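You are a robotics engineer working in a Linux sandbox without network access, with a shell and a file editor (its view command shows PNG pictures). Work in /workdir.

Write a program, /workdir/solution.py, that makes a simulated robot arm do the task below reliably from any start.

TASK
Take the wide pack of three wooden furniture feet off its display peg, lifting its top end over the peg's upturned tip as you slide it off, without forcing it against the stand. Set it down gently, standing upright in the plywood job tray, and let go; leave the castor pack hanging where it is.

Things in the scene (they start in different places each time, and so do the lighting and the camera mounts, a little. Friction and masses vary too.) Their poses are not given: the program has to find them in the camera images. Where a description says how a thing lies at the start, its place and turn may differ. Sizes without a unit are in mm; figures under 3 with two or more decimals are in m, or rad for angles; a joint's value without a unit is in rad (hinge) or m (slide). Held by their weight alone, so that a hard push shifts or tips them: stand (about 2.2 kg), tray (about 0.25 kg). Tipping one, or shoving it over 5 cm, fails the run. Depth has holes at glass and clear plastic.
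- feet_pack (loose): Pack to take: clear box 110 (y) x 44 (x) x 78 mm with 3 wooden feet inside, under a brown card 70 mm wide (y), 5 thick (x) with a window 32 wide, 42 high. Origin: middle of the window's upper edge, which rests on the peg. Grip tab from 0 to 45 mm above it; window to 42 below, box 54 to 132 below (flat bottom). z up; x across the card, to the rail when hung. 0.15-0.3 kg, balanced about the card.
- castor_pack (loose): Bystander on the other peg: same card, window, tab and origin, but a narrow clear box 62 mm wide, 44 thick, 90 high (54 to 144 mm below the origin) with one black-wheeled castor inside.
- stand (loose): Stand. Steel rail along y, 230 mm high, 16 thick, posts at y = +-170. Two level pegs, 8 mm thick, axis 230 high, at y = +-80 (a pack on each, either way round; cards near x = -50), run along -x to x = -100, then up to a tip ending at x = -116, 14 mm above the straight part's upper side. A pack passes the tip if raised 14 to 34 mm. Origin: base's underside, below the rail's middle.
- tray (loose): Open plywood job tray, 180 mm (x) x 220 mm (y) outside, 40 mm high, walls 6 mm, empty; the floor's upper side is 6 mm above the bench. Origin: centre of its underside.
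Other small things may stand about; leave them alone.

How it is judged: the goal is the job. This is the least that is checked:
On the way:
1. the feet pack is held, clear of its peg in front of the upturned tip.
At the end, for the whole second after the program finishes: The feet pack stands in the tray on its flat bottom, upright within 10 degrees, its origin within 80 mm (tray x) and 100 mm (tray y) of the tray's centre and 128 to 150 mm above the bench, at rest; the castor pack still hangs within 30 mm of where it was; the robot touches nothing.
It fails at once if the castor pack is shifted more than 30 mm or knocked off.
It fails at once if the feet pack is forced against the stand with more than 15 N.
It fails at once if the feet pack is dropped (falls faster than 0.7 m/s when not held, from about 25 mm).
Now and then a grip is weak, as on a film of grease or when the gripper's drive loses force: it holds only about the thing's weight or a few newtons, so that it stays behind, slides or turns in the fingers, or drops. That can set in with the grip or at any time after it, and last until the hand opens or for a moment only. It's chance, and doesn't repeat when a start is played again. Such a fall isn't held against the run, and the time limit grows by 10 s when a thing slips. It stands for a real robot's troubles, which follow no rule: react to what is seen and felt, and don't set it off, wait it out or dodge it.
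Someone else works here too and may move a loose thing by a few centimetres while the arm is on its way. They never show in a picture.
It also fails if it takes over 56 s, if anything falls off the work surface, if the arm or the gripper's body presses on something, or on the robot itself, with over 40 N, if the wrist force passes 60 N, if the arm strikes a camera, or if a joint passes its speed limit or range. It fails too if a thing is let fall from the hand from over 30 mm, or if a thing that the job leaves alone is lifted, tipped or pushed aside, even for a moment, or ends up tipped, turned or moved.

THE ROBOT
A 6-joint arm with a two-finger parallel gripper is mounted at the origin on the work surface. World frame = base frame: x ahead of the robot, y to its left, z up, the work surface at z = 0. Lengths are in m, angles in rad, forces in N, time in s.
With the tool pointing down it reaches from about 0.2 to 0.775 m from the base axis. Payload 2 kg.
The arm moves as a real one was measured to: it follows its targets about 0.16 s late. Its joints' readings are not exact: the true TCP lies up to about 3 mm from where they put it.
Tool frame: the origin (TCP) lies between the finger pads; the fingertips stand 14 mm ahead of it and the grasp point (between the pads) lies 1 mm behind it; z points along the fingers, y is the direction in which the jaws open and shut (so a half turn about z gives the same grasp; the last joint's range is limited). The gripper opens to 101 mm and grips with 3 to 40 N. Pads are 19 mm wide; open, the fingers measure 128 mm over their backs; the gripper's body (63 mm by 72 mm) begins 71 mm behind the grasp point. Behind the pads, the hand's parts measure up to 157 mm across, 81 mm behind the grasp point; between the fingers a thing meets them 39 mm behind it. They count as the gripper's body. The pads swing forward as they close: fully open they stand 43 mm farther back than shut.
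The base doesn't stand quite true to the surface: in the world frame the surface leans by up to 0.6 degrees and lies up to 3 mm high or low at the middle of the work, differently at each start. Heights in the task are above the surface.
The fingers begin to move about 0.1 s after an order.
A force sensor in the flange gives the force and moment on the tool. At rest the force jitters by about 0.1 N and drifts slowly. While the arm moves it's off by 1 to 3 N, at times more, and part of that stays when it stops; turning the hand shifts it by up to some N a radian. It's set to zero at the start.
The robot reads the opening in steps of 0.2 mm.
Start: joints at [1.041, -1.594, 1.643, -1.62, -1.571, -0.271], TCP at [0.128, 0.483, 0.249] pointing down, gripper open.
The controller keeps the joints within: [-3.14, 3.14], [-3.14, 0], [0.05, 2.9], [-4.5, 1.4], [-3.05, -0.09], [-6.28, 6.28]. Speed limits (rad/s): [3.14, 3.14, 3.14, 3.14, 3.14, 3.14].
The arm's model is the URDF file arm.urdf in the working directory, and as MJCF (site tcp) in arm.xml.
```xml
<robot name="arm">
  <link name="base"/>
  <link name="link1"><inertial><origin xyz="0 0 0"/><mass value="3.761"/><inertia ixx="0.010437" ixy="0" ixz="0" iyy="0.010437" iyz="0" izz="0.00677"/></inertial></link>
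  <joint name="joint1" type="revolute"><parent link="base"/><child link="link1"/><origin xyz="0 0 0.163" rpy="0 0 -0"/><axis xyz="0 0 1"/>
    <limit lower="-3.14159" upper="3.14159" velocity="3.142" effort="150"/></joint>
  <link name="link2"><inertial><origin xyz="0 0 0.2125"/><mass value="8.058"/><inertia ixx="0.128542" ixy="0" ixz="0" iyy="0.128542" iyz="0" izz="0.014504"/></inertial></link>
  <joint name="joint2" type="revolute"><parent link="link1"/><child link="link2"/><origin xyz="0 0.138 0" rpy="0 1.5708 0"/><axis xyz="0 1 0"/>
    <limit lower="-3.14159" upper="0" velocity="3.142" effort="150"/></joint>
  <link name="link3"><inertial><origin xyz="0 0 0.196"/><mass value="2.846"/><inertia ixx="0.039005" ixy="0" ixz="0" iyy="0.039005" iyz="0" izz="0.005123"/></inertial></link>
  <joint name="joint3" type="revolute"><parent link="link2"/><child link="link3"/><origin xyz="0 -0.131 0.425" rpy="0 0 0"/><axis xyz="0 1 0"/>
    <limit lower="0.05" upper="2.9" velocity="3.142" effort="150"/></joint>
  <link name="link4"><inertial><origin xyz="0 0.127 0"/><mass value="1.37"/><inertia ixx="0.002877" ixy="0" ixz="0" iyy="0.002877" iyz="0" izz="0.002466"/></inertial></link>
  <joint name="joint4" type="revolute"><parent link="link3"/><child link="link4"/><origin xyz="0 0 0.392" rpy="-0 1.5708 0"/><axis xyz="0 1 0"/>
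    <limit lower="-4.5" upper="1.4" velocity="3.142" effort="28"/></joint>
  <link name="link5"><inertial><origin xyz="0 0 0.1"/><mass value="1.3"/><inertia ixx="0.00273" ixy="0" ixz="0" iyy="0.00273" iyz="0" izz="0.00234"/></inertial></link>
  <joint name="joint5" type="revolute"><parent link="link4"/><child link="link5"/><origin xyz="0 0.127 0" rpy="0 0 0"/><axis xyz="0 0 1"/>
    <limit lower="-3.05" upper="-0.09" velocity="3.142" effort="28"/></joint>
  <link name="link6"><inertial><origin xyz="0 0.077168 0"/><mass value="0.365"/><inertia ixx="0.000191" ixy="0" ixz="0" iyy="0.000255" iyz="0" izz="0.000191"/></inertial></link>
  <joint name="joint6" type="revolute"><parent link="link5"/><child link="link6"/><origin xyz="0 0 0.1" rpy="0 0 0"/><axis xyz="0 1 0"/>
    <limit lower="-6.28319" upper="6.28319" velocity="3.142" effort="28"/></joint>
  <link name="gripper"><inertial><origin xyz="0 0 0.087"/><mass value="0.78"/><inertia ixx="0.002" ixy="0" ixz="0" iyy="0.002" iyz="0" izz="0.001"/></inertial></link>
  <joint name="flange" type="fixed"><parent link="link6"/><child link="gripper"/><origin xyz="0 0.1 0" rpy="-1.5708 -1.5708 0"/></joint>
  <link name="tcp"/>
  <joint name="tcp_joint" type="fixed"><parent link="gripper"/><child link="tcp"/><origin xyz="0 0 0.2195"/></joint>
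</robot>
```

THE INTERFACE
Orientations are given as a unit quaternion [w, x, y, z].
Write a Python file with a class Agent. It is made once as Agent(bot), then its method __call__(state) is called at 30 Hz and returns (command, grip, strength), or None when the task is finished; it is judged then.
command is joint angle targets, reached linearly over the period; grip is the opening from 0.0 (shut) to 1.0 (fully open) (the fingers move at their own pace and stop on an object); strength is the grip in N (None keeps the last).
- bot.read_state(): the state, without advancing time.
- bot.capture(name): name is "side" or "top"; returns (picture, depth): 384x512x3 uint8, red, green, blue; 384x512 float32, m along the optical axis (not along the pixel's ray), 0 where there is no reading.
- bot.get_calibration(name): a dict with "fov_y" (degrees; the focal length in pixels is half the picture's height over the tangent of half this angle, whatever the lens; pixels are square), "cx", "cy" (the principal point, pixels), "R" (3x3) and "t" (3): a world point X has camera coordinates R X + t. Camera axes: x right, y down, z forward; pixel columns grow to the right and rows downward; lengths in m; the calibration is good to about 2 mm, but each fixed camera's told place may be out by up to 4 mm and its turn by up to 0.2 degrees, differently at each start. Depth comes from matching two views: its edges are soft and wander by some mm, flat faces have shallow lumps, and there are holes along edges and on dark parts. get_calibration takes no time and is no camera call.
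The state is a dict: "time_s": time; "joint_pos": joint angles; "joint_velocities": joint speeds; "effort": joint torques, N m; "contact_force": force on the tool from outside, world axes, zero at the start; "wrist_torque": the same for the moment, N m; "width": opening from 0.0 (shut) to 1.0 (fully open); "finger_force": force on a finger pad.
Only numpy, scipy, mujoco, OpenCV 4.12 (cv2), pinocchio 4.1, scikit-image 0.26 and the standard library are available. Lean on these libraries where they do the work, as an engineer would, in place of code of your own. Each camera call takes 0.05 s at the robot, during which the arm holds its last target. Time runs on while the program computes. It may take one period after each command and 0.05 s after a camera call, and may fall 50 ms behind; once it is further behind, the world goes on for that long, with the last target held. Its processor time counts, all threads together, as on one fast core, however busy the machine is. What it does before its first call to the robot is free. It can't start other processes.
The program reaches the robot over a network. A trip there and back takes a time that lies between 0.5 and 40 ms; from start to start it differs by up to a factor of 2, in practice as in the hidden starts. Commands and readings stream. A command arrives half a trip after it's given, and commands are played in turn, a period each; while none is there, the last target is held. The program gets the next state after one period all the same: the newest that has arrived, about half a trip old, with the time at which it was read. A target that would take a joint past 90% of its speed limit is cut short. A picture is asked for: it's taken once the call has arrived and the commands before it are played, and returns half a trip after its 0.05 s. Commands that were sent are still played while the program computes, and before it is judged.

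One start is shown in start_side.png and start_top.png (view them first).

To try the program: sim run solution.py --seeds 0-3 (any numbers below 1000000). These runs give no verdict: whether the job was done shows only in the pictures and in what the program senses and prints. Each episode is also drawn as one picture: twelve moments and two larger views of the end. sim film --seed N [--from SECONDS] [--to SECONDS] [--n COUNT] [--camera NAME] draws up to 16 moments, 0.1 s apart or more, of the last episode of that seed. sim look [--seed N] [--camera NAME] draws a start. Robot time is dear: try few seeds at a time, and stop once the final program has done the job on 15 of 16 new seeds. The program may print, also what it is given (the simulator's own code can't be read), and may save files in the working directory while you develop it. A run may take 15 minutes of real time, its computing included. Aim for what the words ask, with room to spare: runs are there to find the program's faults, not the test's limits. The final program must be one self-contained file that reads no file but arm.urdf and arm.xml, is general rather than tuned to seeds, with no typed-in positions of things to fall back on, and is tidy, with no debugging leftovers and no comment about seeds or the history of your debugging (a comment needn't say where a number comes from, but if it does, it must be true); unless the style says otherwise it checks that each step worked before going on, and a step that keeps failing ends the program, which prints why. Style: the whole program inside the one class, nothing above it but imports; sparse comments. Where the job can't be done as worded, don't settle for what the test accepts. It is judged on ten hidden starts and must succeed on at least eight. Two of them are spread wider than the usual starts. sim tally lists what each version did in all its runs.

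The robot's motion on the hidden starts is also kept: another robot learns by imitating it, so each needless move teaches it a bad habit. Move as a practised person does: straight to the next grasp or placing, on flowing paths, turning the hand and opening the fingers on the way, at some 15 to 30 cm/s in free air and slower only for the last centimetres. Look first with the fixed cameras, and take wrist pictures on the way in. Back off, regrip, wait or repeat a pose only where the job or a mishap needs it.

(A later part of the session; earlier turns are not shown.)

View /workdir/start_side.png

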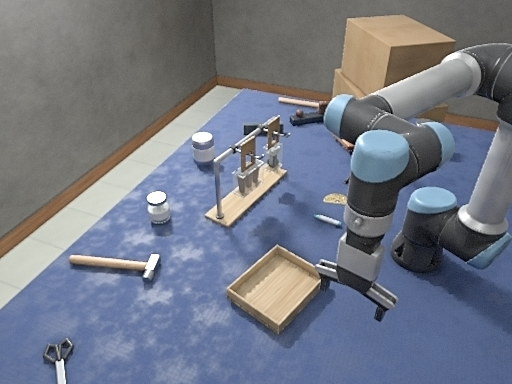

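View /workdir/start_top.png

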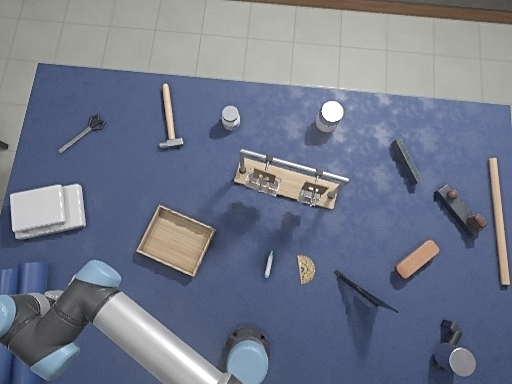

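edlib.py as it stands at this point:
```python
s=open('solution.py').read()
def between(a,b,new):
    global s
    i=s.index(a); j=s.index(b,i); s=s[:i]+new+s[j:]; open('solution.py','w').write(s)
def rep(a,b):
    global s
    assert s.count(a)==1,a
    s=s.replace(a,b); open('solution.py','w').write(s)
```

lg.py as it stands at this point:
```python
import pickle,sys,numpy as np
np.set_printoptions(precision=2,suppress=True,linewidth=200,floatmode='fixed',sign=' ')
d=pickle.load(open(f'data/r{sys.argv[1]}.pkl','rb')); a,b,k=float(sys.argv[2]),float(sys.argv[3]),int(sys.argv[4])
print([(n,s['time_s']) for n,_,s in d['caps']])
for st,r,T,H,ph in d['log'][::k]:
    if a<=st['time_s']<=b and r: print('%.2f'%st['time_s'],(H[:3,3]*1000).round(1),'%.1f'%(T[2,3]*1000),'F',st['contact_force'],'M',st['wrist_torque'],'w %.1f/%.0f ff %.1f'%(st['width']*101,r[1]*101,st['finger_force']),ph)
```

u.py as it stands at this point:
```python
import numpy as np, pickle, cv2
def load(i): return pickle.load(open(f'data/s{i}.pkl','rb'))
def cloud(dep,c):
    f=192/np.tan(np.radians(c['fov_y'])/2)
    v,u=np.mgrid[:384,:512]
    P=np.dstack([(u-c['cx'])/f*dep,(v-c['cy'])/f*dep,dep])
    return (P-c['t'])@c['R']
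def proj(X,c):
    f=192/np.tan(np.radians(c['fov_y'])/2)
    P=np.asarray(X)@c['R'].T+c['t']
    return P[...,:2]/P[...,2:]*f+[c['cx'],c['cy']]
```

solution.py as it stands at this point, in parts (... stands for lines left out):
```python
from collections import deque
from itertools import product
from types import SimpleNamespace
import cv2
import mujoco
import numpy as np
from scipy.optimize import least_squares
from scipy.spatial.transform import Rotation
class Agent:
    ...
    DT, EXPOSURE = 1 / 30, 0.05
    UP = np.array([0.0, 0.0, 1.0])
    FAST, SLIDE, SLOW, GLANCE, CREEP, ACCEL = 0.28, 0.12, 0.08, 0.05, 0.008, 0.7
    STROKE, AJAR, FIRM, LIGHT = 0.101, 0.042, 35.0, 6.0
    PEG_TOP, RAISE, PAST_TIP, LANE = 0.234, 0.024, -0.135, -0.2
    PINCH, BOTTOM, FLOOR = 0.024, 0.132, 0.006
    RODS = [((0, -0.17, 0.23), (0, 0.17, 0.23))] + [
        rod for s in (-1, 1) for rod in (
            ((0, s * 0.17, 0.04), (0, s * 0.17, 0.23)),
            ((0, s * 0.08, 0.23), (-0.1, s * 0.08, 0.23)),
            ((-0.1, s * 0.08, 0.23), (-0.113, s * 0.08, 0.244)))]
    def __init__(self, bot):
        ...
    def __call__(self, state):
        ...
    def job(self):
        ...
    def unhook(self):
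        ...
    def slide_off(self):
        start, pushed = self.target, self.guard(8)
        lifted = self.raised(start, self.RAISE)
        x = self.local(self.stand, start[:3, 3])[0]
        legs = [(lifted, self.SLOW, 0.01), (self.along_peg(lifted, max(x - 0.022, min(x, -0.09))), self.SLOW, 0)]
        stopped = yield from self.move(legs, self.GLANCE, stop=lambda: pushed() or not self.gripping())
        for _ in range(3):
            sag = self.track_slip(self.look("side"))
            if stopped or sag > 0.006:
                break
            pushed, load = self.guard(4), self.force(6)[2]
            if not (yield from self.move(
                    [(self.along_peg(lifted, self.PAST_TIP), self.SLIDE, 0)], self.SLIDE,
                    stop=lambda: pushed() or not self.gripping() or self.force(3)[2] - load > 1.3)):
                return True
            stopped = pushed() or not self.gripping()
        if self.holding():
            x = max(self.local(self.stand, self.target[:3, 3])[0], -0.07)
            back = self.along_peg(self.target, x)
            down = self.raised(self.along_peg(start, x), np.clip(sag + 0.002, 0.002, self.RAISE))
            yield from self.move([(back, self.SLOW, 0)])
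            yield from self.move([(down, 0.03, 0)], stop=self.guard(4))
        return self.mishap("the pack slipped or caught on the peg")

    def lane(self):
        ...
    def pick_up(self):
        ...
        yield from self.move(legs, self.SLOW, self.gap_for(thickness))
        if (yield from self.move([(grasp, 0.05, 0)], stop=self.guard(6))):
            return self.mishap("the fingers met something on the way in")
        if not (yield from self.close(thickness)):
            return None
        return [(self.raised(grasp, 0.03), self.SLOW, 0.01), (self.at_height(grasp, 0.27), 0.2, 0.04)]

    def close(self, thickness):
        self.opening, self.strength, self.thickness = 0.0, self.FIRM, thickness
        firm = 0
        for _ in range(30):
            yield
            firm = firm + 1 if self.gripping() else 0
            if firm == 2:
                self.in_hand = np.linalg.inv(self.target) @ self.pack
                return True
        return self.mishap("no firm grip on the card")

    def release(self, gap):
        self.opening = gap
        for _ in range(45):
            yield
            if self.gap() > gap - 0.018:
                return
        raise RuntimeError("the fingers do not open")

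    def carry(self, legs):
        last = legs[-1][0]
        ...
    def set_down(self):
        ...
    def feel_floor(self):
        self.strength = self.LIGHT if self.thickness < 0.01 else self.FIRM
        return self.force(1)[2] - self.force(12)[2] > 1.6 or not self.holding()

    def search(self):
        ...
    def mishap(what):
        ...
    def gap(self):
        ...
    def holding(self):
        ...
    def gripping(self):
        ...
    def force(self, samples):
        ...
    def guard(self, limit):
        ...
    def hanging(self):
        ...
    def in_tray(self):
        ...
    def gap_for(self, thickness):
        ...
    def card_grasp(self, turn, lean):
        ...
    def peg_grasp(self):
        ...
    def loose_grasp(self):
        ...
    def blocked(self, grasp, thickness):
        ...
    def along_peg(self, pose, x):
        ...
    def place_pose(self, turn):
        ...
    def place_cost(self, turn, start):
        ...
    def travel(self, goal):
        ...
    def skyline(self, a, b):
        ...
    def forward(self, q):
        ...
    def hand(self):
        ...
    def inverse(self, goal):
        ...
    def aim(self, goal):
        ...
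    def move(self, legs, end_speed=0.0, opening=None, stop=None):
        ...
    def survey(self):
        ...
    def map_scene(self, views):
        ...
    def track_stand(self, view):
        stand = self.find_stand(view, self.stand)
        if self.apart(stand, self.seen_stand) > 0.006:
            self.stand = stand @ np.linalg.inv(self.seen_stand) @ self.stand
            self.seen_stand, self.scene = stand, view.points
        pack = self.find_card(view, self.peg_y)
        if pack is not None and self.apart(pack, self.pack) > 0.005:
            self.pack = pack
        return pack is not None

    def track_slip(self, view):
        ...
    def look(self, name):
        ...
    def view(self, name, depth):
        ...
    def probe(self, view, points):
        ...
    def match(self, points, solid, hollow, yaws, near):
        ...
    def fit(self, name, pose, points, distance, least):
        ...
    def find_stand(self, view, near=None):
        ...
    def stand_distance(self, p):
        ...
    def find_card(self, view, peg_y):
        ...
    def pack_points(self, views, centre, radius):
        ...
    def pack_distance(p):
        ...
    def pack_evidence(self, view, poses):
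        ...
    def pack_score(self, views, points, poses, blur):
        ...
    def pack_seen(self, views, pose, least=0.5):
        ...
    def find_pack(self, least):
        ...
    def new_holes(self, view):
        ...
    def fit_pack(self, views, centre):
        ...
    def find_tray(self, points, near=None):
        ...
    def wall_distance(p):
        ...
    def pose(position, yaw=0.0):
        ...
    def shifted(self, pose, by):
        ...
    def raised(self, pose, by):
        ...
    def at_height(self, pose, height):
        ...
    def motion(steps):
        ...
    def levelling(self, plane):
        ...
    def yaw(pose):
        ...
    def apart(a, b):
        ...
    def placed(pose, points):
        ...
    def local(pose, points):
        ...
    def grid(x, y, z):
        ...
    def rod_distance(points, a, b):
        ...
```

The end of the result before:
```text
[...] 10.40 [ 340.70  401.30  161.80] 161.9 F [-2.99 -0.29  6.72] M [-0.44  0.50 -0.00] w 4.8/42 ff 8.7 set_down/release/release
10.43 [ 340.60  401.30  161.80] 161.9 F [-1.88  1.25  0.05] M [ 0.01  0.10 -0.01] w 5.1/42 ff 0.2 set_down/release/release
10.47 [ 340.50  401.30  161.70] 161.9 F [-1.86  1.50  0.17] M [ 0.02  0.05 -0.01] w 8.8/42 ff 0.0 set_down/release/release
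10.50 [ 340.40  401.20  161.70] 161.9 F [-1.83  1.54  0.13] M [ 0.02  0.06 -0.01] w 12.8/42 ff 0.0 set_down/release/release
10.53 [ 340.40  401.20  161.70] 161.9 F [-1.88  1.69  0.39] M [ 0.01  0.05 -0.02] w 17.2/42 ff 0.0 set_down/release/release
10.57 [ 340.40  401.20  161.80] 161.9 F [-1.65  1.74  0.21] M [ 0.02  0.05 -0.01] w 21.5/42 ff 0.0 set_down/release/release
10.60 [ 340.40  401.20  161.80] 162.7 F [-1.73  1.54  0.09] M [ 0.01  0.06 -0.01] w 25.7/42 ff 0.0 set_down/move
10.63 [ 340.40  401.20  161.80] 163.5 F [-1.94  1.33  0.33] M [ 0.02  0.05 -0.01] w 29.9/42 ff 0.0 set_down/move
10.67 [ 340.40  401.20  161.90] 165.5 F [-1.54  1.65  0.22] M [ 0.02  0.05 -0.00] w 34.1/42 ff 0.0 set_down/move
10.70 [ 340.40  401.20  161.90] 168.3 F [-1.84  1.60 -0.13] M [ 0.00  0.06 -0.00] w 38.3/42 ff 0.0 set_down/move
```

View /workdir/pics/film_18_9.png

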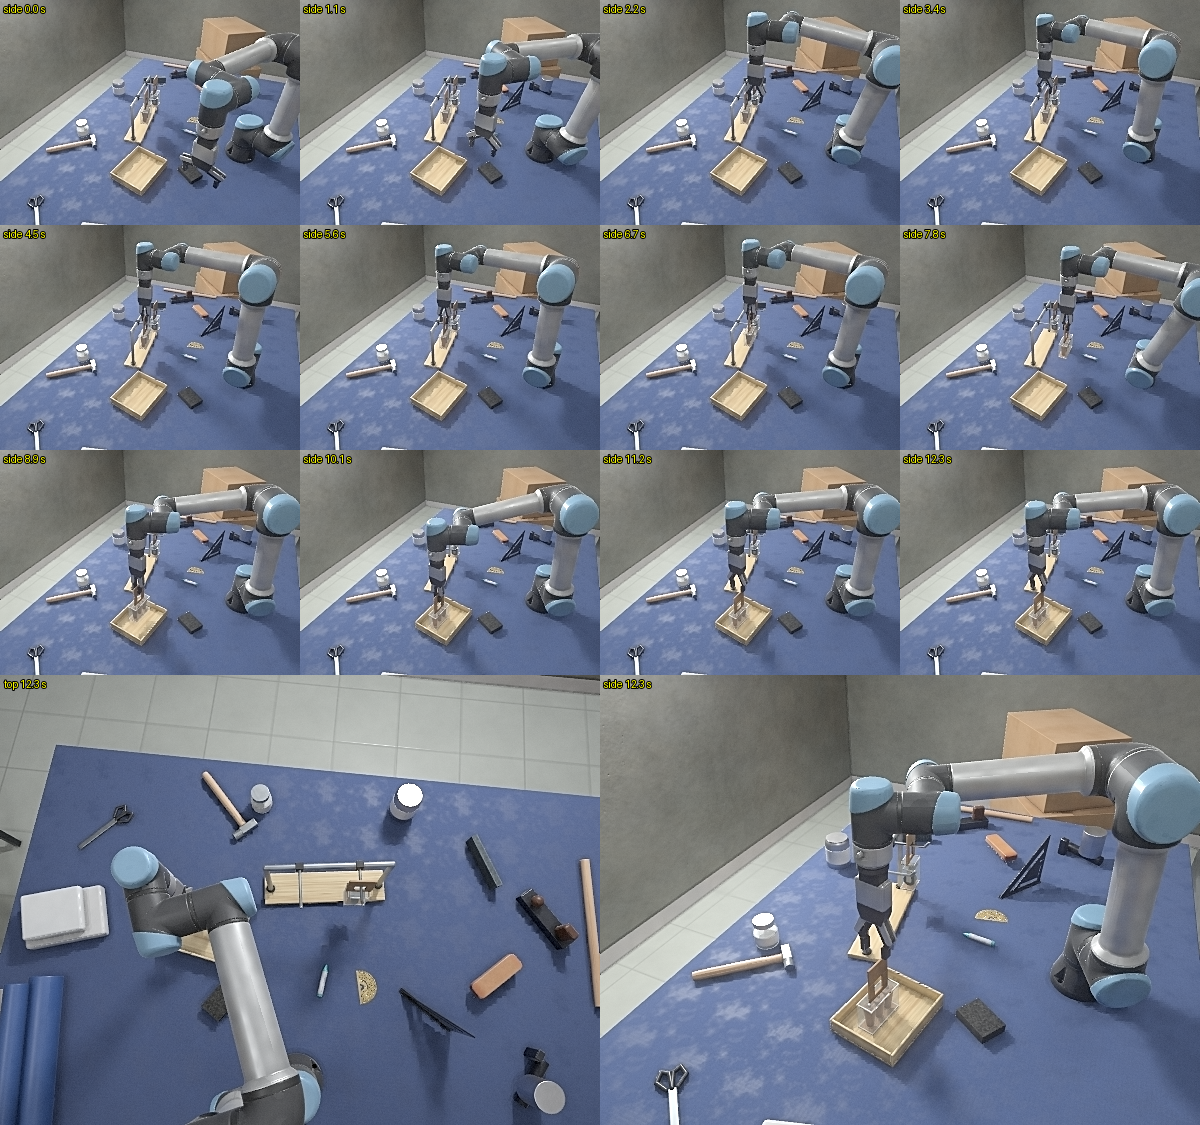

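```bash
cd /workdir; python - <<'E'
from edlib import *
between('    def close(','    def release(','''    def close(self, thickness):
        """Meets the card slowly and lightly, so that it can settle between the pads, then squeezes."""
        self.opening, self.strength, self.thickness = thickness + 0.021, self.LIGHT, thickness
        firm = 0
        for _ in range(45):
            yield
            self.opening = max(0.0, self.opening - 0.002)
            if self.holding() and self.state["finger_force"] > 2:
                self.opening, self.strength = 0.0, min(self.FIRM, self.strength + 10)
            firm = firm + 1 if self.strength == self.FIRM and self.gripping() else 0
            if firm == 2:
                self.in_hand = np.linalg.inv(self.target) @ self.pack
                return True
        return self.mishap("no firm grip on the card")

''')
rep('''        self.strength = self.LIGHT if self.thickness < 0.01 else self.FIRM
''','''        self.strength = max(self.LIGHT, 0.8 * self.strength)
''')
rep('''            yield from self.move([(down, 0.03, 0)], stop=self.guard(4))
''','''            yield from self.move([(down, 0.03, 0)], stop=self.guard(4))
            self.pack = self.along_peg(self.pack, x)
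''')
rep("self.apart(pack, self.pack) > 0.005","self.apart(pack, self.pack) > 0.007")
E
cat > tamper.py <<'E'
    def tamper(s, st, r):
        tag='%05d'%(abs(s.real.get_calibration('top')['t'][1])*1e8%1e5)
        ph=s.log[-1][4]
        if not hasattr(s,'t0'): s.t0={}
        key,delay,dur,gap=PLAN[tag]
        if key in ph: s.t0.setdefault(key,st['time_s'])
        if key in s.t0 and delay<=st['time_s']-s.t0[key]<delay+dur: return r[0],gap/101,r[2]
        return r
PLAN={'16545':('carry',1.5,.5,15),'29123':('carry',0.3,.5,15),'83456':('carry',2.35,.5,15),'42149':('slide_off',0.8,.3,12)}
E
cat solution.py hook.py tamper.py > devt.py; sim run devt.py --seeds 0-3
```

```text
seed 0: ran (21.92 s, 0.28 s of it while the program computed)
  peaks (forces smoothed over 0.04 s; joint_speed as a share of its limit): {'wrist_N': 4.78, 'joint_speed': 0.29}
  printed:
    Mishap 8.09 the pack fell from the fingers
    release 8.09 dz 0.1099
    find False [[0.0, 0.0, 1.0], [0.593, -0.25, 0.234]]
    find True [[-0.012, 0.002, 1.0], [0.485, 0.142, 0.132]]
    release 19.62 dz 0.0009
    log 16545 t 20.525
seed 1: ran (22.82 s, 0.32 s of it while the program computed)
  peaks (forces smoothed over 0.04 s; joint_speed as a share of its limit): {'wrist_N': 13.49, 'joint_speed': 0.3}
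  printed:
    Mishap 6.72 the pack fell from the fingers
    release 6.72 dz 0.1192
    find False [[0.0, 0.0, 1.0], [0.682, -0.124, 0.234]]
    find True [[-0.012, 0.01, 1.0], [0.51, -0.111, 0.133]]
    release 20.54 dz 0.0061
    log 29123 t 21.4417
seed 2: ran (18.88 s, 0.19 s of it while the program computed)
  peaks (forces smoothed over 0.04 s; joint_speed as a share of its limit): {'wrist_N': 2.33, 'joint_speed': 0.52}; upsets: ['tray was moved 19 mm at 14.4 s']
  printed:
    Mishap 8.68 the pack fell from the fingers
    release 8.68 dz 0.0798
    find True [[0.763, 0.388, 0.517], [0.587, 0.466, 0.091]]
    Mishap 16.76 no firm grip on the card
    release 16.76 dz -0.0732
    Stopped: the path leaves the arm's reach
    log 83456 t 17.5583
seed 3: ran (14.94 s, 0.1 s of it while the program computed)
  peaks (forces smoothed over 0.04 s; joint_speed as a share of its limit): {'wrist_N': 18.78, 'joint_speed': 0.28}; upsets: ['tray was moved 25 mm at 10.9 s']
  printed:
    Mishap 6.47 the pack slipped or caught on the peg
    release 12.67 dz 0.0017
    log 42149 t 13.5667
seed 0 drawn, picture: /workdir/pics/film_22_0.png
seed 1 drawn, picture: /workdir/pics/film_22_1.png
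seed 2 drawn, picture: /workdir/pics/film_22_2.png
seed 3 drawn, picture: /workdir/pics/film_22_3.png
4 run
```

View /workdir/pics/film_22_2.png

```bash
cd /workdir; python lg.py 42149 4.2 8.4 2 | cut -c1-140; python lg.py 83456 14.5 17.6 4| cut -c1-140; python - <<'E'
from u import *
rows=[]
for t in ('16545','29123','83456'):
    d=pickle.load(open(f'data/r{t}.pkl','rb')); ims=[c[1][0] for c in d['caps'][4:7]]; ims+=[ims[0]*0]*(3-len(ims)); rows.append(np.hstack(ims))
    print(t,[(round(l[0]['time_s'],2),l[4]) for l in d['log'] if np.linalg.norm(l[0]['contact_force'])>8])
cv2.imwrite('pics/caps.png',np.vstack(rows)[...,::-1])
E
```

View /workdir/pics/caps.png

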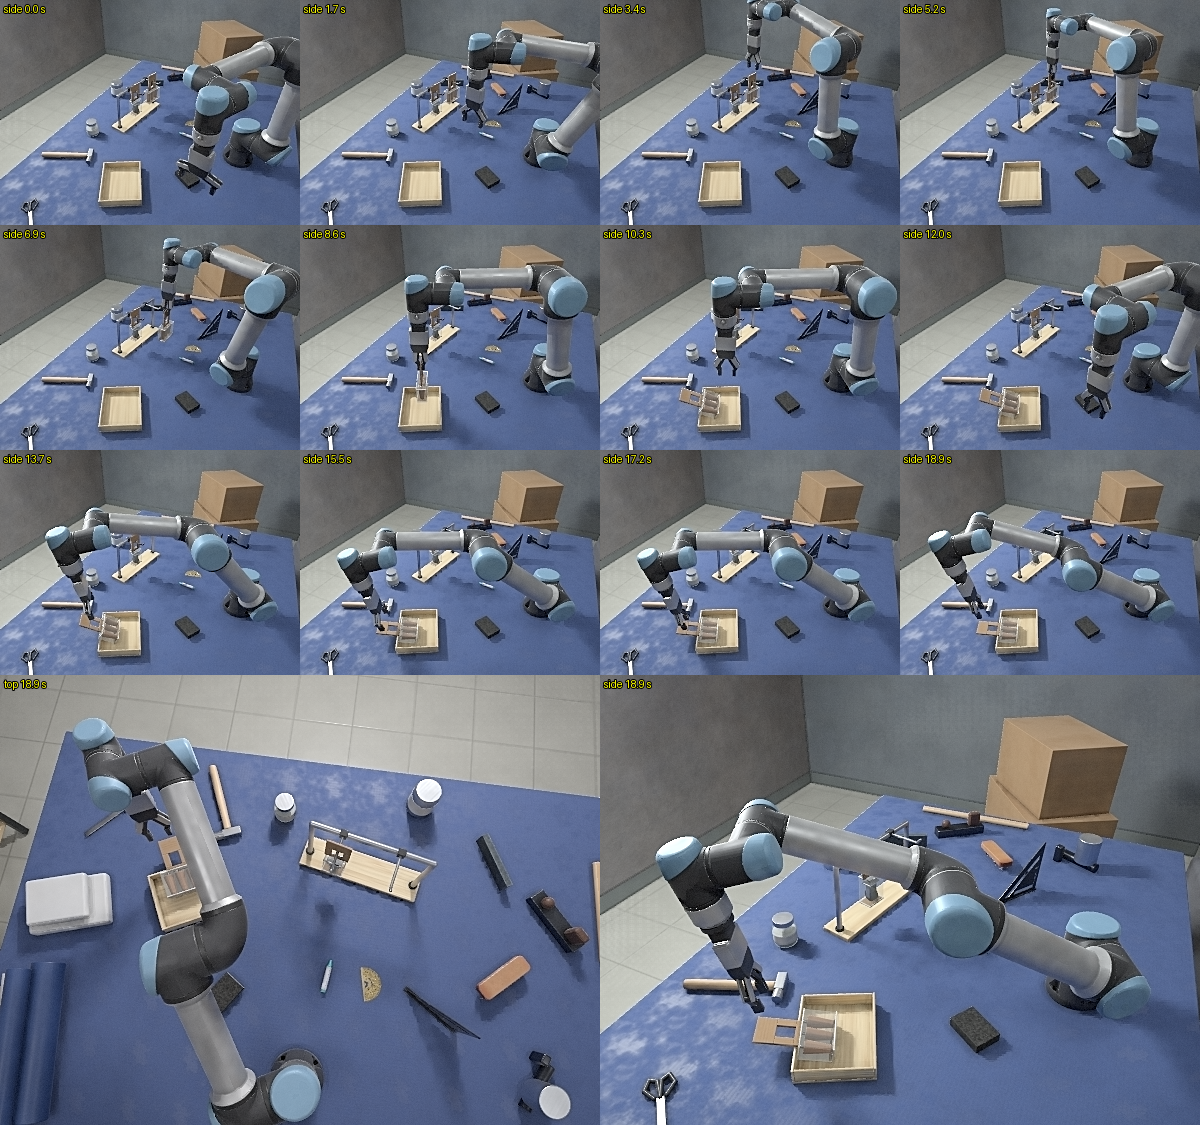

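```text
[('top', 0.0583), ('side', 0.125), ('side', 3.5917), ('side', 5.425), ('side', 5.8), ('side', 6.8333), ('side', 8.4333), ('side', 11.7), ('s
4.22 [ 529.40 -167.60  262.40] 258.0 F [-0.31  0.22 -0.55] M [ 0.01  0.03  0.01] w 42.0/22 ff 0.0 unhook/close
4.29 [ 529.30 -167.60  260.00] 258.0 F [-0.13  0.07 -0.58] M [ 0.00  0.02 -0.00] w 40.9/18 ff 0.0 unhook/close
4.36 [ 529.40 -167.60  258.90] 258.0 F [-0.66 -0.47 -0.52] M [-0.00  0.04  0.01] w 32.8/14 ff 0.0 unhook/close
4.42 [ 529.40 -167.60  258.40] 258.0 F [-1.00  0.01 -0.20] M [-0.00  0.04  0.01] w 24.2/10 ff 0.0 unhook/close
4.49 [ 529.40 -167.60  258.20] 258.0 F [-0.92 -0.06  0.13] M [-0.00  0.03  0.00] w 15.8/6 ff 0.0 unhook/close
4.56 [ 529.40 -167.60  258.10] 258.0 F [-1.06 -0.02 -0.25] M [-0.01  0.04  0.02] w 11.0/2 ff 0.0 unhook/close
4.62 [ 529.40 -167.60  258.00] 258.0 F [-2.20 -0.19  0.38] M [-0.05  0.33 -0.00] w 7.0/0 ff 0.3 unhook/close
4.69 [ 529.40 -167.70  258.10] 258.0 F [-0.83  1.08  1.51] M [ 0.44 -0.10 -0.06] w 4.4/0 ff 15.5 unhook/close
4.76 [ 529.50 -167.70  258.20] 258.4 F [-0.92  0.15  1.36] M [-0.04 -0.03  0.01] w 3.9/0 ff 30.9 unhook/slide_off/move
4.83 [ 529.50 -167.60  258.20] 261.5 F [-0.78  0.02  1.60] M [-0.03 -0.08  0.01] w 3.9/0 ff 30.8 unhook/slide_off/move
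4.89 [ 529.40 -167.60  258.40] 266.8 F [-0.22  0.17 -1.56] M [-0.09 -0.16  0.01] w 3.9/0 ff 30.4 unhook/slide_off/move
4.96 [ 529.20 -167.50  259.60] 272.1 F [-1.05  0.11 -3.88] M [ 0.03  0.08  0.01] w 3.9/0 ff 30.1 unhook/slide_off/move
5.03 [ 529.20 -167.50  262.80] 277.3 F [ 0.01 -0.08 -3.84] M [-0.01  0.04  0.00] w 3.9/0 ff 30.1 unhook/slide_off/move
5.09 [ 529.20 -167.60  267.20] 280.8 F [-0.05 -0.37 -3.19] M [-0.00  0.01  0.01] w 3.9/0 ff 30.1 unhook/slide_off/move
5.16 [ 528.80 -167.60  272.00] 282.0 F [ 0.07 -0.13 -3.40] M [ 0.00 -0.06 -0.01] w 3.9/0 ff 30.2 unhook/slide_off/move
5.22 [ 527.10 -167.70  276.20] 282.0 F [ 0.09 -0.29 -2.97] M [ 0.00 -0.07  0.00] w 3.9/0 ff 30.2 unhook/slide_off/move
5.29 [ 523.70 -167.90  279.10] 282.0 F [ 0.38  0.17 -3.07] M [ 0.01 -0.05  0.00] w 3.9/0 ff 30.2 unhook/slide_off/move
5.36 [ 519.30 -168.00  280.60] 282.0 F [ 0.17  0.08 -2.68] M [-0.01  0.00 -0.00] w 3.9/0 ff 30.2 unhook/slide_off/move
5.49 [ 510.80 -168.30  281.60] 282.0 F [-0.22 -0.07 -3.26] M [-0.01  0.09  0.00] w 3.9/0 ff 30.2 unhook/slide_off/move
5.56 [ 507.80 -168.50  281.70] 282.0 F [ 0.83  0.19 -3.09] M [ 0.00 -0.09 -0.00] w 3.9/0 ff 30.2 unhook/slide_off/move
5.62 [ 503.40 -168.60  281.70] 282.0 F [ 0.60 -0.00 -3.06] M [-0.01 -0.08 -0.01] w 3.9/0 ff 30.2 unhook/slide_off/move
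5.69 [ 497.20 -168.90  281.70] 282.0 F [-0.02  0.25 -2.69] M [ 0.00 -0.04  0.01] w 3.9/0 ff 30.2 unhook/slide_off/move
5.83 [ 482.30 -169.60  282.10] 282.0 F [-0.93 -0.17 -0.68] M [-0.00  0.17  0.00] w 11.9/0 ff 0.0 unhook/slide_off/move
5.90 [ 478.40 -169.70  282.20] 282.0 F [-0.21  0.48 -0.74] M [ 0.01 -0.31  0.01] w 11.9/0 ff 0.7 unhook/slide_off/move
5.97 [ 477.30 -169.70  282.30] 282.0 F [-0.96  0.35 -0.78] M [-0.01  0.15 -0.00] w 11.9/0 ff 0.0 unhook/slide_off/move
6.03 [ 478.80 -169.60  282.10] 282.0 F [-0.38  0.44 -0.19] M [ 0.01 -0.10  0.01] w 7.0/0 ff 0.2 unhook/slide_off/move
6.10 [ 482.10 -169.60  282.30] 282.0 F [-2.37  0.02  3.03] M [ 0.03  0.64  0.01] w 2.0/0 ff 30.1 unhook/slide_off/move
6.17 [ 486.40 -169.50  282.30] 282.0 F [-3.17 -0.08  2.86] M [-0.03  0.95  0.02] w 2.0/0 ff 31.0 unhook/slide_off/move
6.23 [ 491.30 -169.30  282.20] 282.0 F [-3.90 -0.32  3.20] M [-0.05  0.98  0.01] w 2.0/0 ff 31.5 unhook/slide_off/move
6.30 [ 496.40 -169.10  282.30] 282.0 F [-2.72 -0.23  4.11] M [-0.03  0.80 -0.00] w 2.0/0 ff 30.8 unhook/slide_off/move
6.37 [ 501.10 -168.90  282.30] 280.6 F [-2.39  0.33  3.84] M [-0.04  0.59  0.01] w 2.0/0 ff 30.3 unhook/slide_off/move
6.43 [ 504.40 -168.80  282.30] 278.6 F [-2.54 -0.18  5.77] M [-0.02  0.72  0.01] w 2.0/0 ff 30.5 unhook/slide_off/move
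6.50 [ 506.30 -168.80  282.00] 278.6 F [-2.78  0.63 12.46] M [ 0.13  0.76  0.01] w 2.0/42 ff 31.9 unhook/release/release
6.57 [ 507.40 -168.90  281.40] 278.6 F [-3.08  1.23 20.69] M [ 0.27  0.82  0.01] w 2.0/42 ff 33.5 unhook/release/release
6.63 [ 507.60 -168.70  280.40] 278.6 F [ 0.22  1.00 -0.24] M [ 0.01 -0.03  0.00] w 7.2/42 ff 0.0 unhook/release/release
6.70 [ 507.40 -168.50  279.10] 278.6 F [-0.79  0.25 -0.00] M [ 0.00  0.04  0.01] w 15.6/42 ff 0.0 unhook/release/release
6.77 [ 507.50 -168.50  278.80] 278.2 F [-0.56  0.29 -0.04] M [-0.00  0.03  0.01] w 24.0/42 ff 0.0 unhook/move
6.90 [ 507.60 -168.50  278.60] 275.1 F [-0.75  0.01 -0.06] M [ 0.00  0.05  0.00] w 40.9/42 ff 0.0 unhook/move
6.97 [ 507.60 -168.50  278.30] 269.5 F [-0.70  0.30  0.27] M [ 0.01  0.04  0.01] w 42.0/42 ff 0.0 unhook/move
7.03 [ 507.60 -168.50  276.80] 264.1 F [-0.70 -0.30  0.22] M [ 0.00  0.04 -0.00] w 42.0/42 ff 0.0 unhook/move
7.10 [ 507.70 -168.50  273.40] 259.6 F [-0.40 -0.01 -0.05] M [-0.01  0.04 -0.00] w 42.0/42 ff 0.0 unhook/move
7.17 [ 507.70 -168.50  268.90] 258.0 F [-0.56 -0.13 -0.47] M [-0.00  0.04  0.00] w 42.0/42 ff 0.0 unhook/move
7.23 [ 507.60 -168.50  264.30] 258.0 F [ 0.08 -0.36 -0.82] M [-0.00  0.04  0.01] w 42.0/24 ff 0.0 unhook/close
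7.30 [ 507.50 -168.40  261.00] 258.0 F [-0.70  0.05 -1.11] M [ 0.01  0.04  0.00] w 42.0/20 ff 0.0 unhook/close
7.37 [ 507.60 -168.50  259.40] 258.0 F [-0.59  0.11 -0.68] M [ 0.00  0.03  0.01] w 37.0/16 ff 0.0 unhook/close
7.43 [ 507.50 -168.50  258.60] 258.0 F [-0.63  0.21 -0.84] M [-0.02  0.04  0.01] w 28.6/12 ff 0.0 unhook/close
7.50 [ 507.60 -168.50  258.30] 258.0 F [-0.57 -0.07 -0.59] M [-0.01  0.03  0.01] w 20.0/8 ff 0.0 unhook/close
7.57 [ 507.60 -168.50  258.10] 258.0 F [-1.19 -0.11 -0.66] M [-0.02  0.16  0.01] w 13.0/4 ff 0.1 unhook/close
7.63 [ 507.60 -168.50  258.00] 258.0 F [-0.49  0.11  0.13] M [ 0.02  0.18 -0.00] w 9.0/0 ff 0.4 unhook/close
7.70 [ 507.50 -168.50  258.10] 258.0 F [-3.07 -0.07  1.12] M [ 0.01  0.93  0.01] w 5.9/0 ff 5.9 unhook/close
7.77 [ 507.70 -168.50  258.10] 258.0 F [ 3.69 -0.03  0.29] M [ 0.01 -1.64 -0.01] w 4.0/0 ff 24.5 unhook/close
7.83 [ 507.60 -168.50  258.10] 259.6 F [-2.30  0.02  1.76] M [ 0.01  0.62  0.00] w 3.9/0 ff 31.2 unhook/slide_off/move
7.90 [ 507.50 -168.50  258.20] 264.3 F [-1.87  0.03  0.85] M [-0.03  0.41  0.01] w 3.9/0 ff 31.0 unhook/slide_off/move
7.97 [ 507.40 -168.40  258.80] 269.7 F [-0.25  0.13 -3.66] M [-0.02  0.01  0.00] w 3.9/0 ff 30.3 unhook/slide_off/move
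8.03 [ 507.40 -168.40  261.10] 275.1 F [-0.55 -0.24 -3.45] M [-0.00  0.03  0.00] w 3.9/0 ff 30.3 unhook/slide_off/move
8.10 [ 507.40 -168.40  265.10] 279.6 F [-0.33 -0.03 -3.58] M [-0.01  0.03  0.00] w 3.9/0 ff 30.3 unhook/slide_off/move
8.17 [ 507.30 -168.40  269.80] 281.8 F [-0.13 -0.16 -3.68] M [-0.01 -0.02  0.01] w 3.9/0 ff 30.3 unhook/slide_off/move
8.23 [ 506.20 -168.50  274.50] 282.0 F [-0.07  0.33 -2.87] M [-0.00 -0.08 -0.01] w 3.9/0 ff 30.4 unhook/slide_off/move
8.30 [ 503.50 -168.60  278.10] 282.0 F [-0.24  0.18 -1.98] M [ 0.00 -0.06 -0.00] w 3.9/0 ff 30.4 unhook/slide_off/move
8.37 [ 499.40 -168.80  280.00] 282.0 F [-0.27 -0.22 -2.44] M [ 0.00 -0.00  0.00] w 3.9/0 ff 30.4 unhook/slide_off/move
[('top', 0.0667), ('side', 0.1417), ('side', 3.7333), ('side', 5.5833), ('top', 11.5667), ('side', 11.6417)]
14.53 [ 611.60  478.30  131.10] 121.0 F [-1.48 -1.02 -0.06] M [ 0.21 -0.36 -0.03] w 96.1/96 ff 0.0 pick_up/move
14.66 [ 610.20  477.50  124.70] 114.5 F [-0.57 -0.51  0.67] M [ 0.19 -0.36 -0.02] w 96.1/96 ff 0.0 pick_up/move
14.79 [ 608.80  476.70  118.20] 108.0 F [-1.66 -1.37  0.31] M [ 0.20 -0.37 -0.04] w 96.1/96 ff 0.0 pick_up/move
14.93 [ 607.40  475.90  111.70] 101.6 F [-1.63 -0.93  0.14] M [ 0.21 -0.37 -0.02] w 96.1/96 ff 0.0 pick_up/move
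15.06 [ 606.00  475.10  105.20] 95.1 F [-1.36 -0.89  0.50] M [ 0.19 -0.35 -0.02] w 96.1/96 ff 0.0 pick_up/move
15.19 [ 604.60  474.30   98.80] 89.6 F [-1.32 -0.87  0.14] M [ 0.21 -0.37 -0.03] w 96.1/96 ff 0.0 pick_up/move
15.32 [ 603.20  473.60   92.60] 88.8 F [-1.21 -0.58  0.61] M [ 0.19 -0.37 -0.03] w 96.1/87 ff 0.0 pick_up/close
15.46 [ 602.50  473.20   89.60] 88.8 F [-0.97 -0.91  0.53] M [ 0.19 -0.37 -0.02] w 89.8/79 ff 0.0 pick_up/close
15.59 [ 602.40  473.10   89.00] 88.8 F [-1.05 -0.75  0.63] M [ 0.21 -0.40 -0.03] w 80.7/71 ff 0.0 pick_up/close
15.72 [ 602.40  473.10   88.80] 88.8 F [-1.13 -0.96  0.60] M [ 0.21 -0.40 -0.03] w 72.8/63 ff 0.0 pick_up/close
15.86 [ 602.40  473.10   88.80] 88.8 F [-1.23 -0.72  0.64] M [ 0.21 -0.38 -0.03] w 64.7/55 ff 0.0 pick_up/close
15.99 [ 602.40  473.10   88.80] 88.8 F [-1.22 -0.79  0.69] M [ 0.21 -0.39 -0.03] w 56.7/47 ff 0.0 pick_up/close
16.12 [ 602.40  473.10   88.80] 88.8 F [-1.04 -0.68  0.60] M [ 0.19 -0.39 -0.03] w 48.8/39 ff 0.0 pick_up/close
16.26 [ 602.40  473.10   88.80] 88.8 F [-1.08 -0.73  0.47] M [ 0.20 -0.38 -0.03] w 40.7/31 ff 0.0 pick_up/close
16.39 [ 602.40  473.10   88.80] 88.8 F [-1.16 -0.97  0.92] M [ 0.20 -0.39 -0.04] w 32.6/23 ff 0.0 pick_up/close
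16.52 [ 602.40  473.10   88.80] 88.8 F [-1.11 -0.76  0.78] M [ 0.20 -0.38 -0.02] w 24.8/15 ff 0.0 pick_up/close
16.66 [ 602.40  473.10   88.80] 88.8 F [-0.83 -0.59  0.76] M [ 0.18 -0.38 -0.02] w 16.7/7 ff 0.0 pick_up/close
16.79 [ 602.40  473.10   88.80] 88.8 F [-0.94 -0.84  0.69] M [ 0.20 -0.38 -0.02] w 8.8/42 ff 0.0 search/release/release
16.93 [ 602.40  473.10   88.80] 88.8 F [-1.35 -0.70  0.60] M [ 0.19 -0.37 -0.04] w 7.3/42 ff 0.0 search/release/release
17.06 [ 602.40  473.10   88.80] 89.2 F [-1.01 -1.03  0.83] M [ 0.20 -0.35 -0.02] w 24.2/42 ff 0.0 search/move
17.19 [ 602.40  473.10   89.00] 98.2 F [-1.23 -0.97  0.55] M [ 0.19 -0.38 -0.03] w 40.9/42 ff 0.0 search/move
17.32 [ 603.30  473.70   93.60] 117.3 F [-1.37 -0.70 -0.53] M [ 0.19 -0.37 -0.02] w 42.0/42 ff 0.0 search/move
17.46 [ 606.50  475.40  107.50] 143.0 F [-1.09 -1.09 -1.60] M [ 0.21 -0.38 -0.02] w 42.0/42 ff 0.0 search/move
16545 [(16.21, 'pick_up/close'), (16.24, 'pick_up/close'), (16.27, 'carry/move')]
29123 [(13.84, 'pick_up/move'), (13.94, 'pick_up/move'), (13.97, 'pick_up/move'), (14.01, 'pick_up/move'), (14.04, 'pick_up/move'), (14.07, 'pick_up/move'), (14.11, 'pick_up/move'), (14.14, 'pick_up/move'), (14.18, 'pick_up/move'), (14.21, 'pick_up/move'), (14.24, 'pick_up/move'), (14.28, 'pick_up/move'), (14.31, 'pick_up/move'), (14.34, 'pick_up/move'), (14.38, 'pick_up/move'), (14.41, 'pick_up/move'), (14.44, 'pick_up/move'), (14.47, 'pick_up/move'), (14.51, 'pick_up/move'), (14.54, 'pick_up/move'), (14.57, 'pick_up/move'), (14.61, 'pick_up/move'), (14.64, 'pick_up/move'), (14.68, 'pick_up/move'), (14.71, 'pick_up/move'), (14.74, 'pick_up/move'), (14.78, 'pick_up/move'), (14.81, 'pick_up/move'), (14.84, 'pick_up/move'), (14.88, 'pick_up/move'), (14.91, 'pick_up/move'), (14.94, 'pick_up/move'), (14.97, 'pick_up/move'), (15.01, 'pick_up/move'), (15.04, 'pick_up/move'), (15.07, 'pick_up/move'), (15.11, 'pick_up/move'), (15.14, 'pick_up/move'), (15.18, 'pick_up/move'), (15.21, 'pick_up/move'), (15.24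, 'pick_up/move'), (15.28, 'pick_up/move'), (15.31, 'pick_up/move'), (15.34, 'pick_up/move'), (15.38, 'pick_up/move'), (15.41, 'pick_up/move'), (15.44, 'pick_up/move'), (15.47, 'pick_up/move'), (15.51, 'pick_up/move'), (15.54, 'pick_up/move'), (15.57, 'pick_up/move'), (15.61, 'pick_up/move'), (15.64, 'pick_up/move'), (15.68, 'pick_up/move'), (15.71, 'pick_up/move'), (15.74, 'pick_up/move'), (15.78, 'pick_up/move'), (15.81, 'pick_up/move'), (15.84, 'pick_up/move'), (15.88, 'pick_up/move'), (15.91, 'pick_up/move'), (15.94, 'pick_up/move'), (15.97, 'pick_up/move'), (16.01, 'pick_up/move'), (16.04, 'pick_up/move'), (16.07, 'pick_up/move'), (16.11, 'pick_up/move'), (16.14, 'pick_up/move'), (16.18, 'pick_up/move'), (16.21, 'pick_up/move'), (16.24, 'pick_up/move'), (16.27, 'pick_up/move'), (16.31, 'pick_up/move'), (16.34, 'pick_up/move'), (16.38, 'pick_up/move'), (16.41, 'pick_up/move'), (16.44, 'pick_up/close'), (16.48, 'pick_up/close'), (16.51, 'pick_up/close'), (16.54, 'pick_up/close'), (16.57, 'pick_up/close'), (16.61, 'pick_up/close'), (16.64, 'pick_up/close'), (16.68, 'pick_up/close'), (16.71, 'pick_up/close'), (16.74, 'pick_up/close'), (16.77, 'pick_up/close'), (16.81, 'pick_up/close'), (16.84, 'pick_up/close'), (16.88, 'pick_up/close'), (16.91, 'pick_up/close'), (16.94, 'pick_up/close'), (16.98, 'pick_up/close'), (17.01, 'pick_up/close'), (17.04, 'carry/move'), (17.07, 'carry/move'), (17.11, 'carry/move'), (17.14, 'carry/move'), (17.18, 'carry/move'), (17.21, 'carry/move'), (17.24, 'carry/move'), (17.27, 'carry/move'), (17.31, 'carry/move'), (17.34, 'carry/move'), (17.38, 'carry/move'), (17.41, 'carry/move'), (17.44, 'carry/move'), (17.48, 'carry/move'), (17.51, 'carry/move'), (17.54, 'carry/move'), (17.57, 'carry/move'), (17.61, 'carry/move'), (17.64, 'carry/move'), (17.68, 'carry/move'), (17.71, 'carry/move'), (17.74, 'carry/move'), (17.77, 'carry/move'), (17.81, 'carry/move'), (17.84, 'carry/move'), (17.88, 'carry/move'), (17.91, 'carry/move'), (17.94, 'carry/move'),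 (17.98, 'carry/move'), (18.01, 'carry/move'), (18.04, 'carry/move'), (18.07, 'carry/move'), (18.11, 'carry/move'), (18.14, 'carry/move'), (18.18, 'carry/move'), (18.21, 'carry/move'), (18.24, 'carry/move'), (18.27, 'carry/move'), (18.31, 'carry/move'), (18.34, 'carry/move'), (18.38, 'carry/move'), (18.41, 'carry/move'), (18.44, 'carry/move'), (18.48, 'carry/move'), (18.51, 'carry/move'), (18.54, 'carry/move'), (18.57, 'carry/move'), (18.61, 'carry/move'), (18.64, 'carry/move'), (18.68, 'carry/move'), (18.71, 'carry/move'), (18.74, 'carry/move'), (18.77, 'carry/move'), (18.81, 'carry/move'), (18.84, 'carry/move'), (18.88, 'carry/move'), (18.91, 'carry/move'), (18.94, 'carry/move'), (18.98, 'carry/move'), (19.01, 'carry/move'), (19.04, 'carry/move'), (19.07, 'carry/move'), (19.11, 'carry/move'), (19.14, 'carry/move'), (19.18, 'carry/move'), (19.21, 'carry/move'), (19.24, 'carry/move'), (19.27, 'carry/move'), (19.31, 'carry/move'), (19.34, 'carry/move'), (19.38, 'carry/move'), (19.41, 'carry/move'), (19.44, 'carry/move'), (19.48, 'carry/move'), (19.51, 'carry/move'), (19.54, 'carry/move'), (19.57, 'carry/move'), (19.61, 'carry/move'), (19.64, 'carry/move'), (19.68, 'carry/move'), (19.71, 'carry/move'), (19.74, 'carry/move'), (19.77, 'carry/move'), (19.81, 'carry/move'), (19.84, 'carry/move'), (19.88, 'carry/move'), (19.91, 'set_down/move'), (20.01, 'set_down/move'), (20.04, 'set_down/move'), (20.07, 'set_down/move'), (20.11, 'set_down/move'), (20.14, 'set_down/move'), (20.18, 'set_down/move'), (20.21, 'set_down/move'), (20.24, 'set_down/move'), (20.27, 'set_down/move'), (20.31, 'set_down/move'), (20.34, 'set_down/move'), (20.38, 'set_down/move'), (20.41, 'set_down/move'), (20.44, 'set_down/move'), (20.48, 'set_down/move'), (20.51, 'set_down/move'), (20.54, 'set_down/release/release'), (20.57, 'set_down/release/release'), (20.61, 'set_down/release/release'), (20.64, 'set_down/release/release'), (20.68, 'set_down/release/release'), (20.71, 'set_down/release/release'), (20.74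, 'set_down/release/release'), (20.77, 'set_down/release/release'), (20.81, 'set_down/release/release'), (20.84, 'set_down/move'), (20.88, 'set_down/move'), (20.91, 'set_down/move'), (20.94, 'set_down/move'), (20.98, 'set_down/move'), (21.01, 'set_down/move'), (21.04, 'set_down/move'), (21.07, 'set_down/move'), (21.11, 'set_down/move'), (21.14, 'set_down/move'), (21.18, 'set_down/move'), (21.21, 'set_down/move'), (21.24, 'set_down/move'), (21.27, 'set_down/move'), (21.31, 'set_down/move'), (21.34, 'set_down/move'), (21.38, 'set_down/move'), (21.41, 'set_down/move'), (21.44, '')]
83456 []
```

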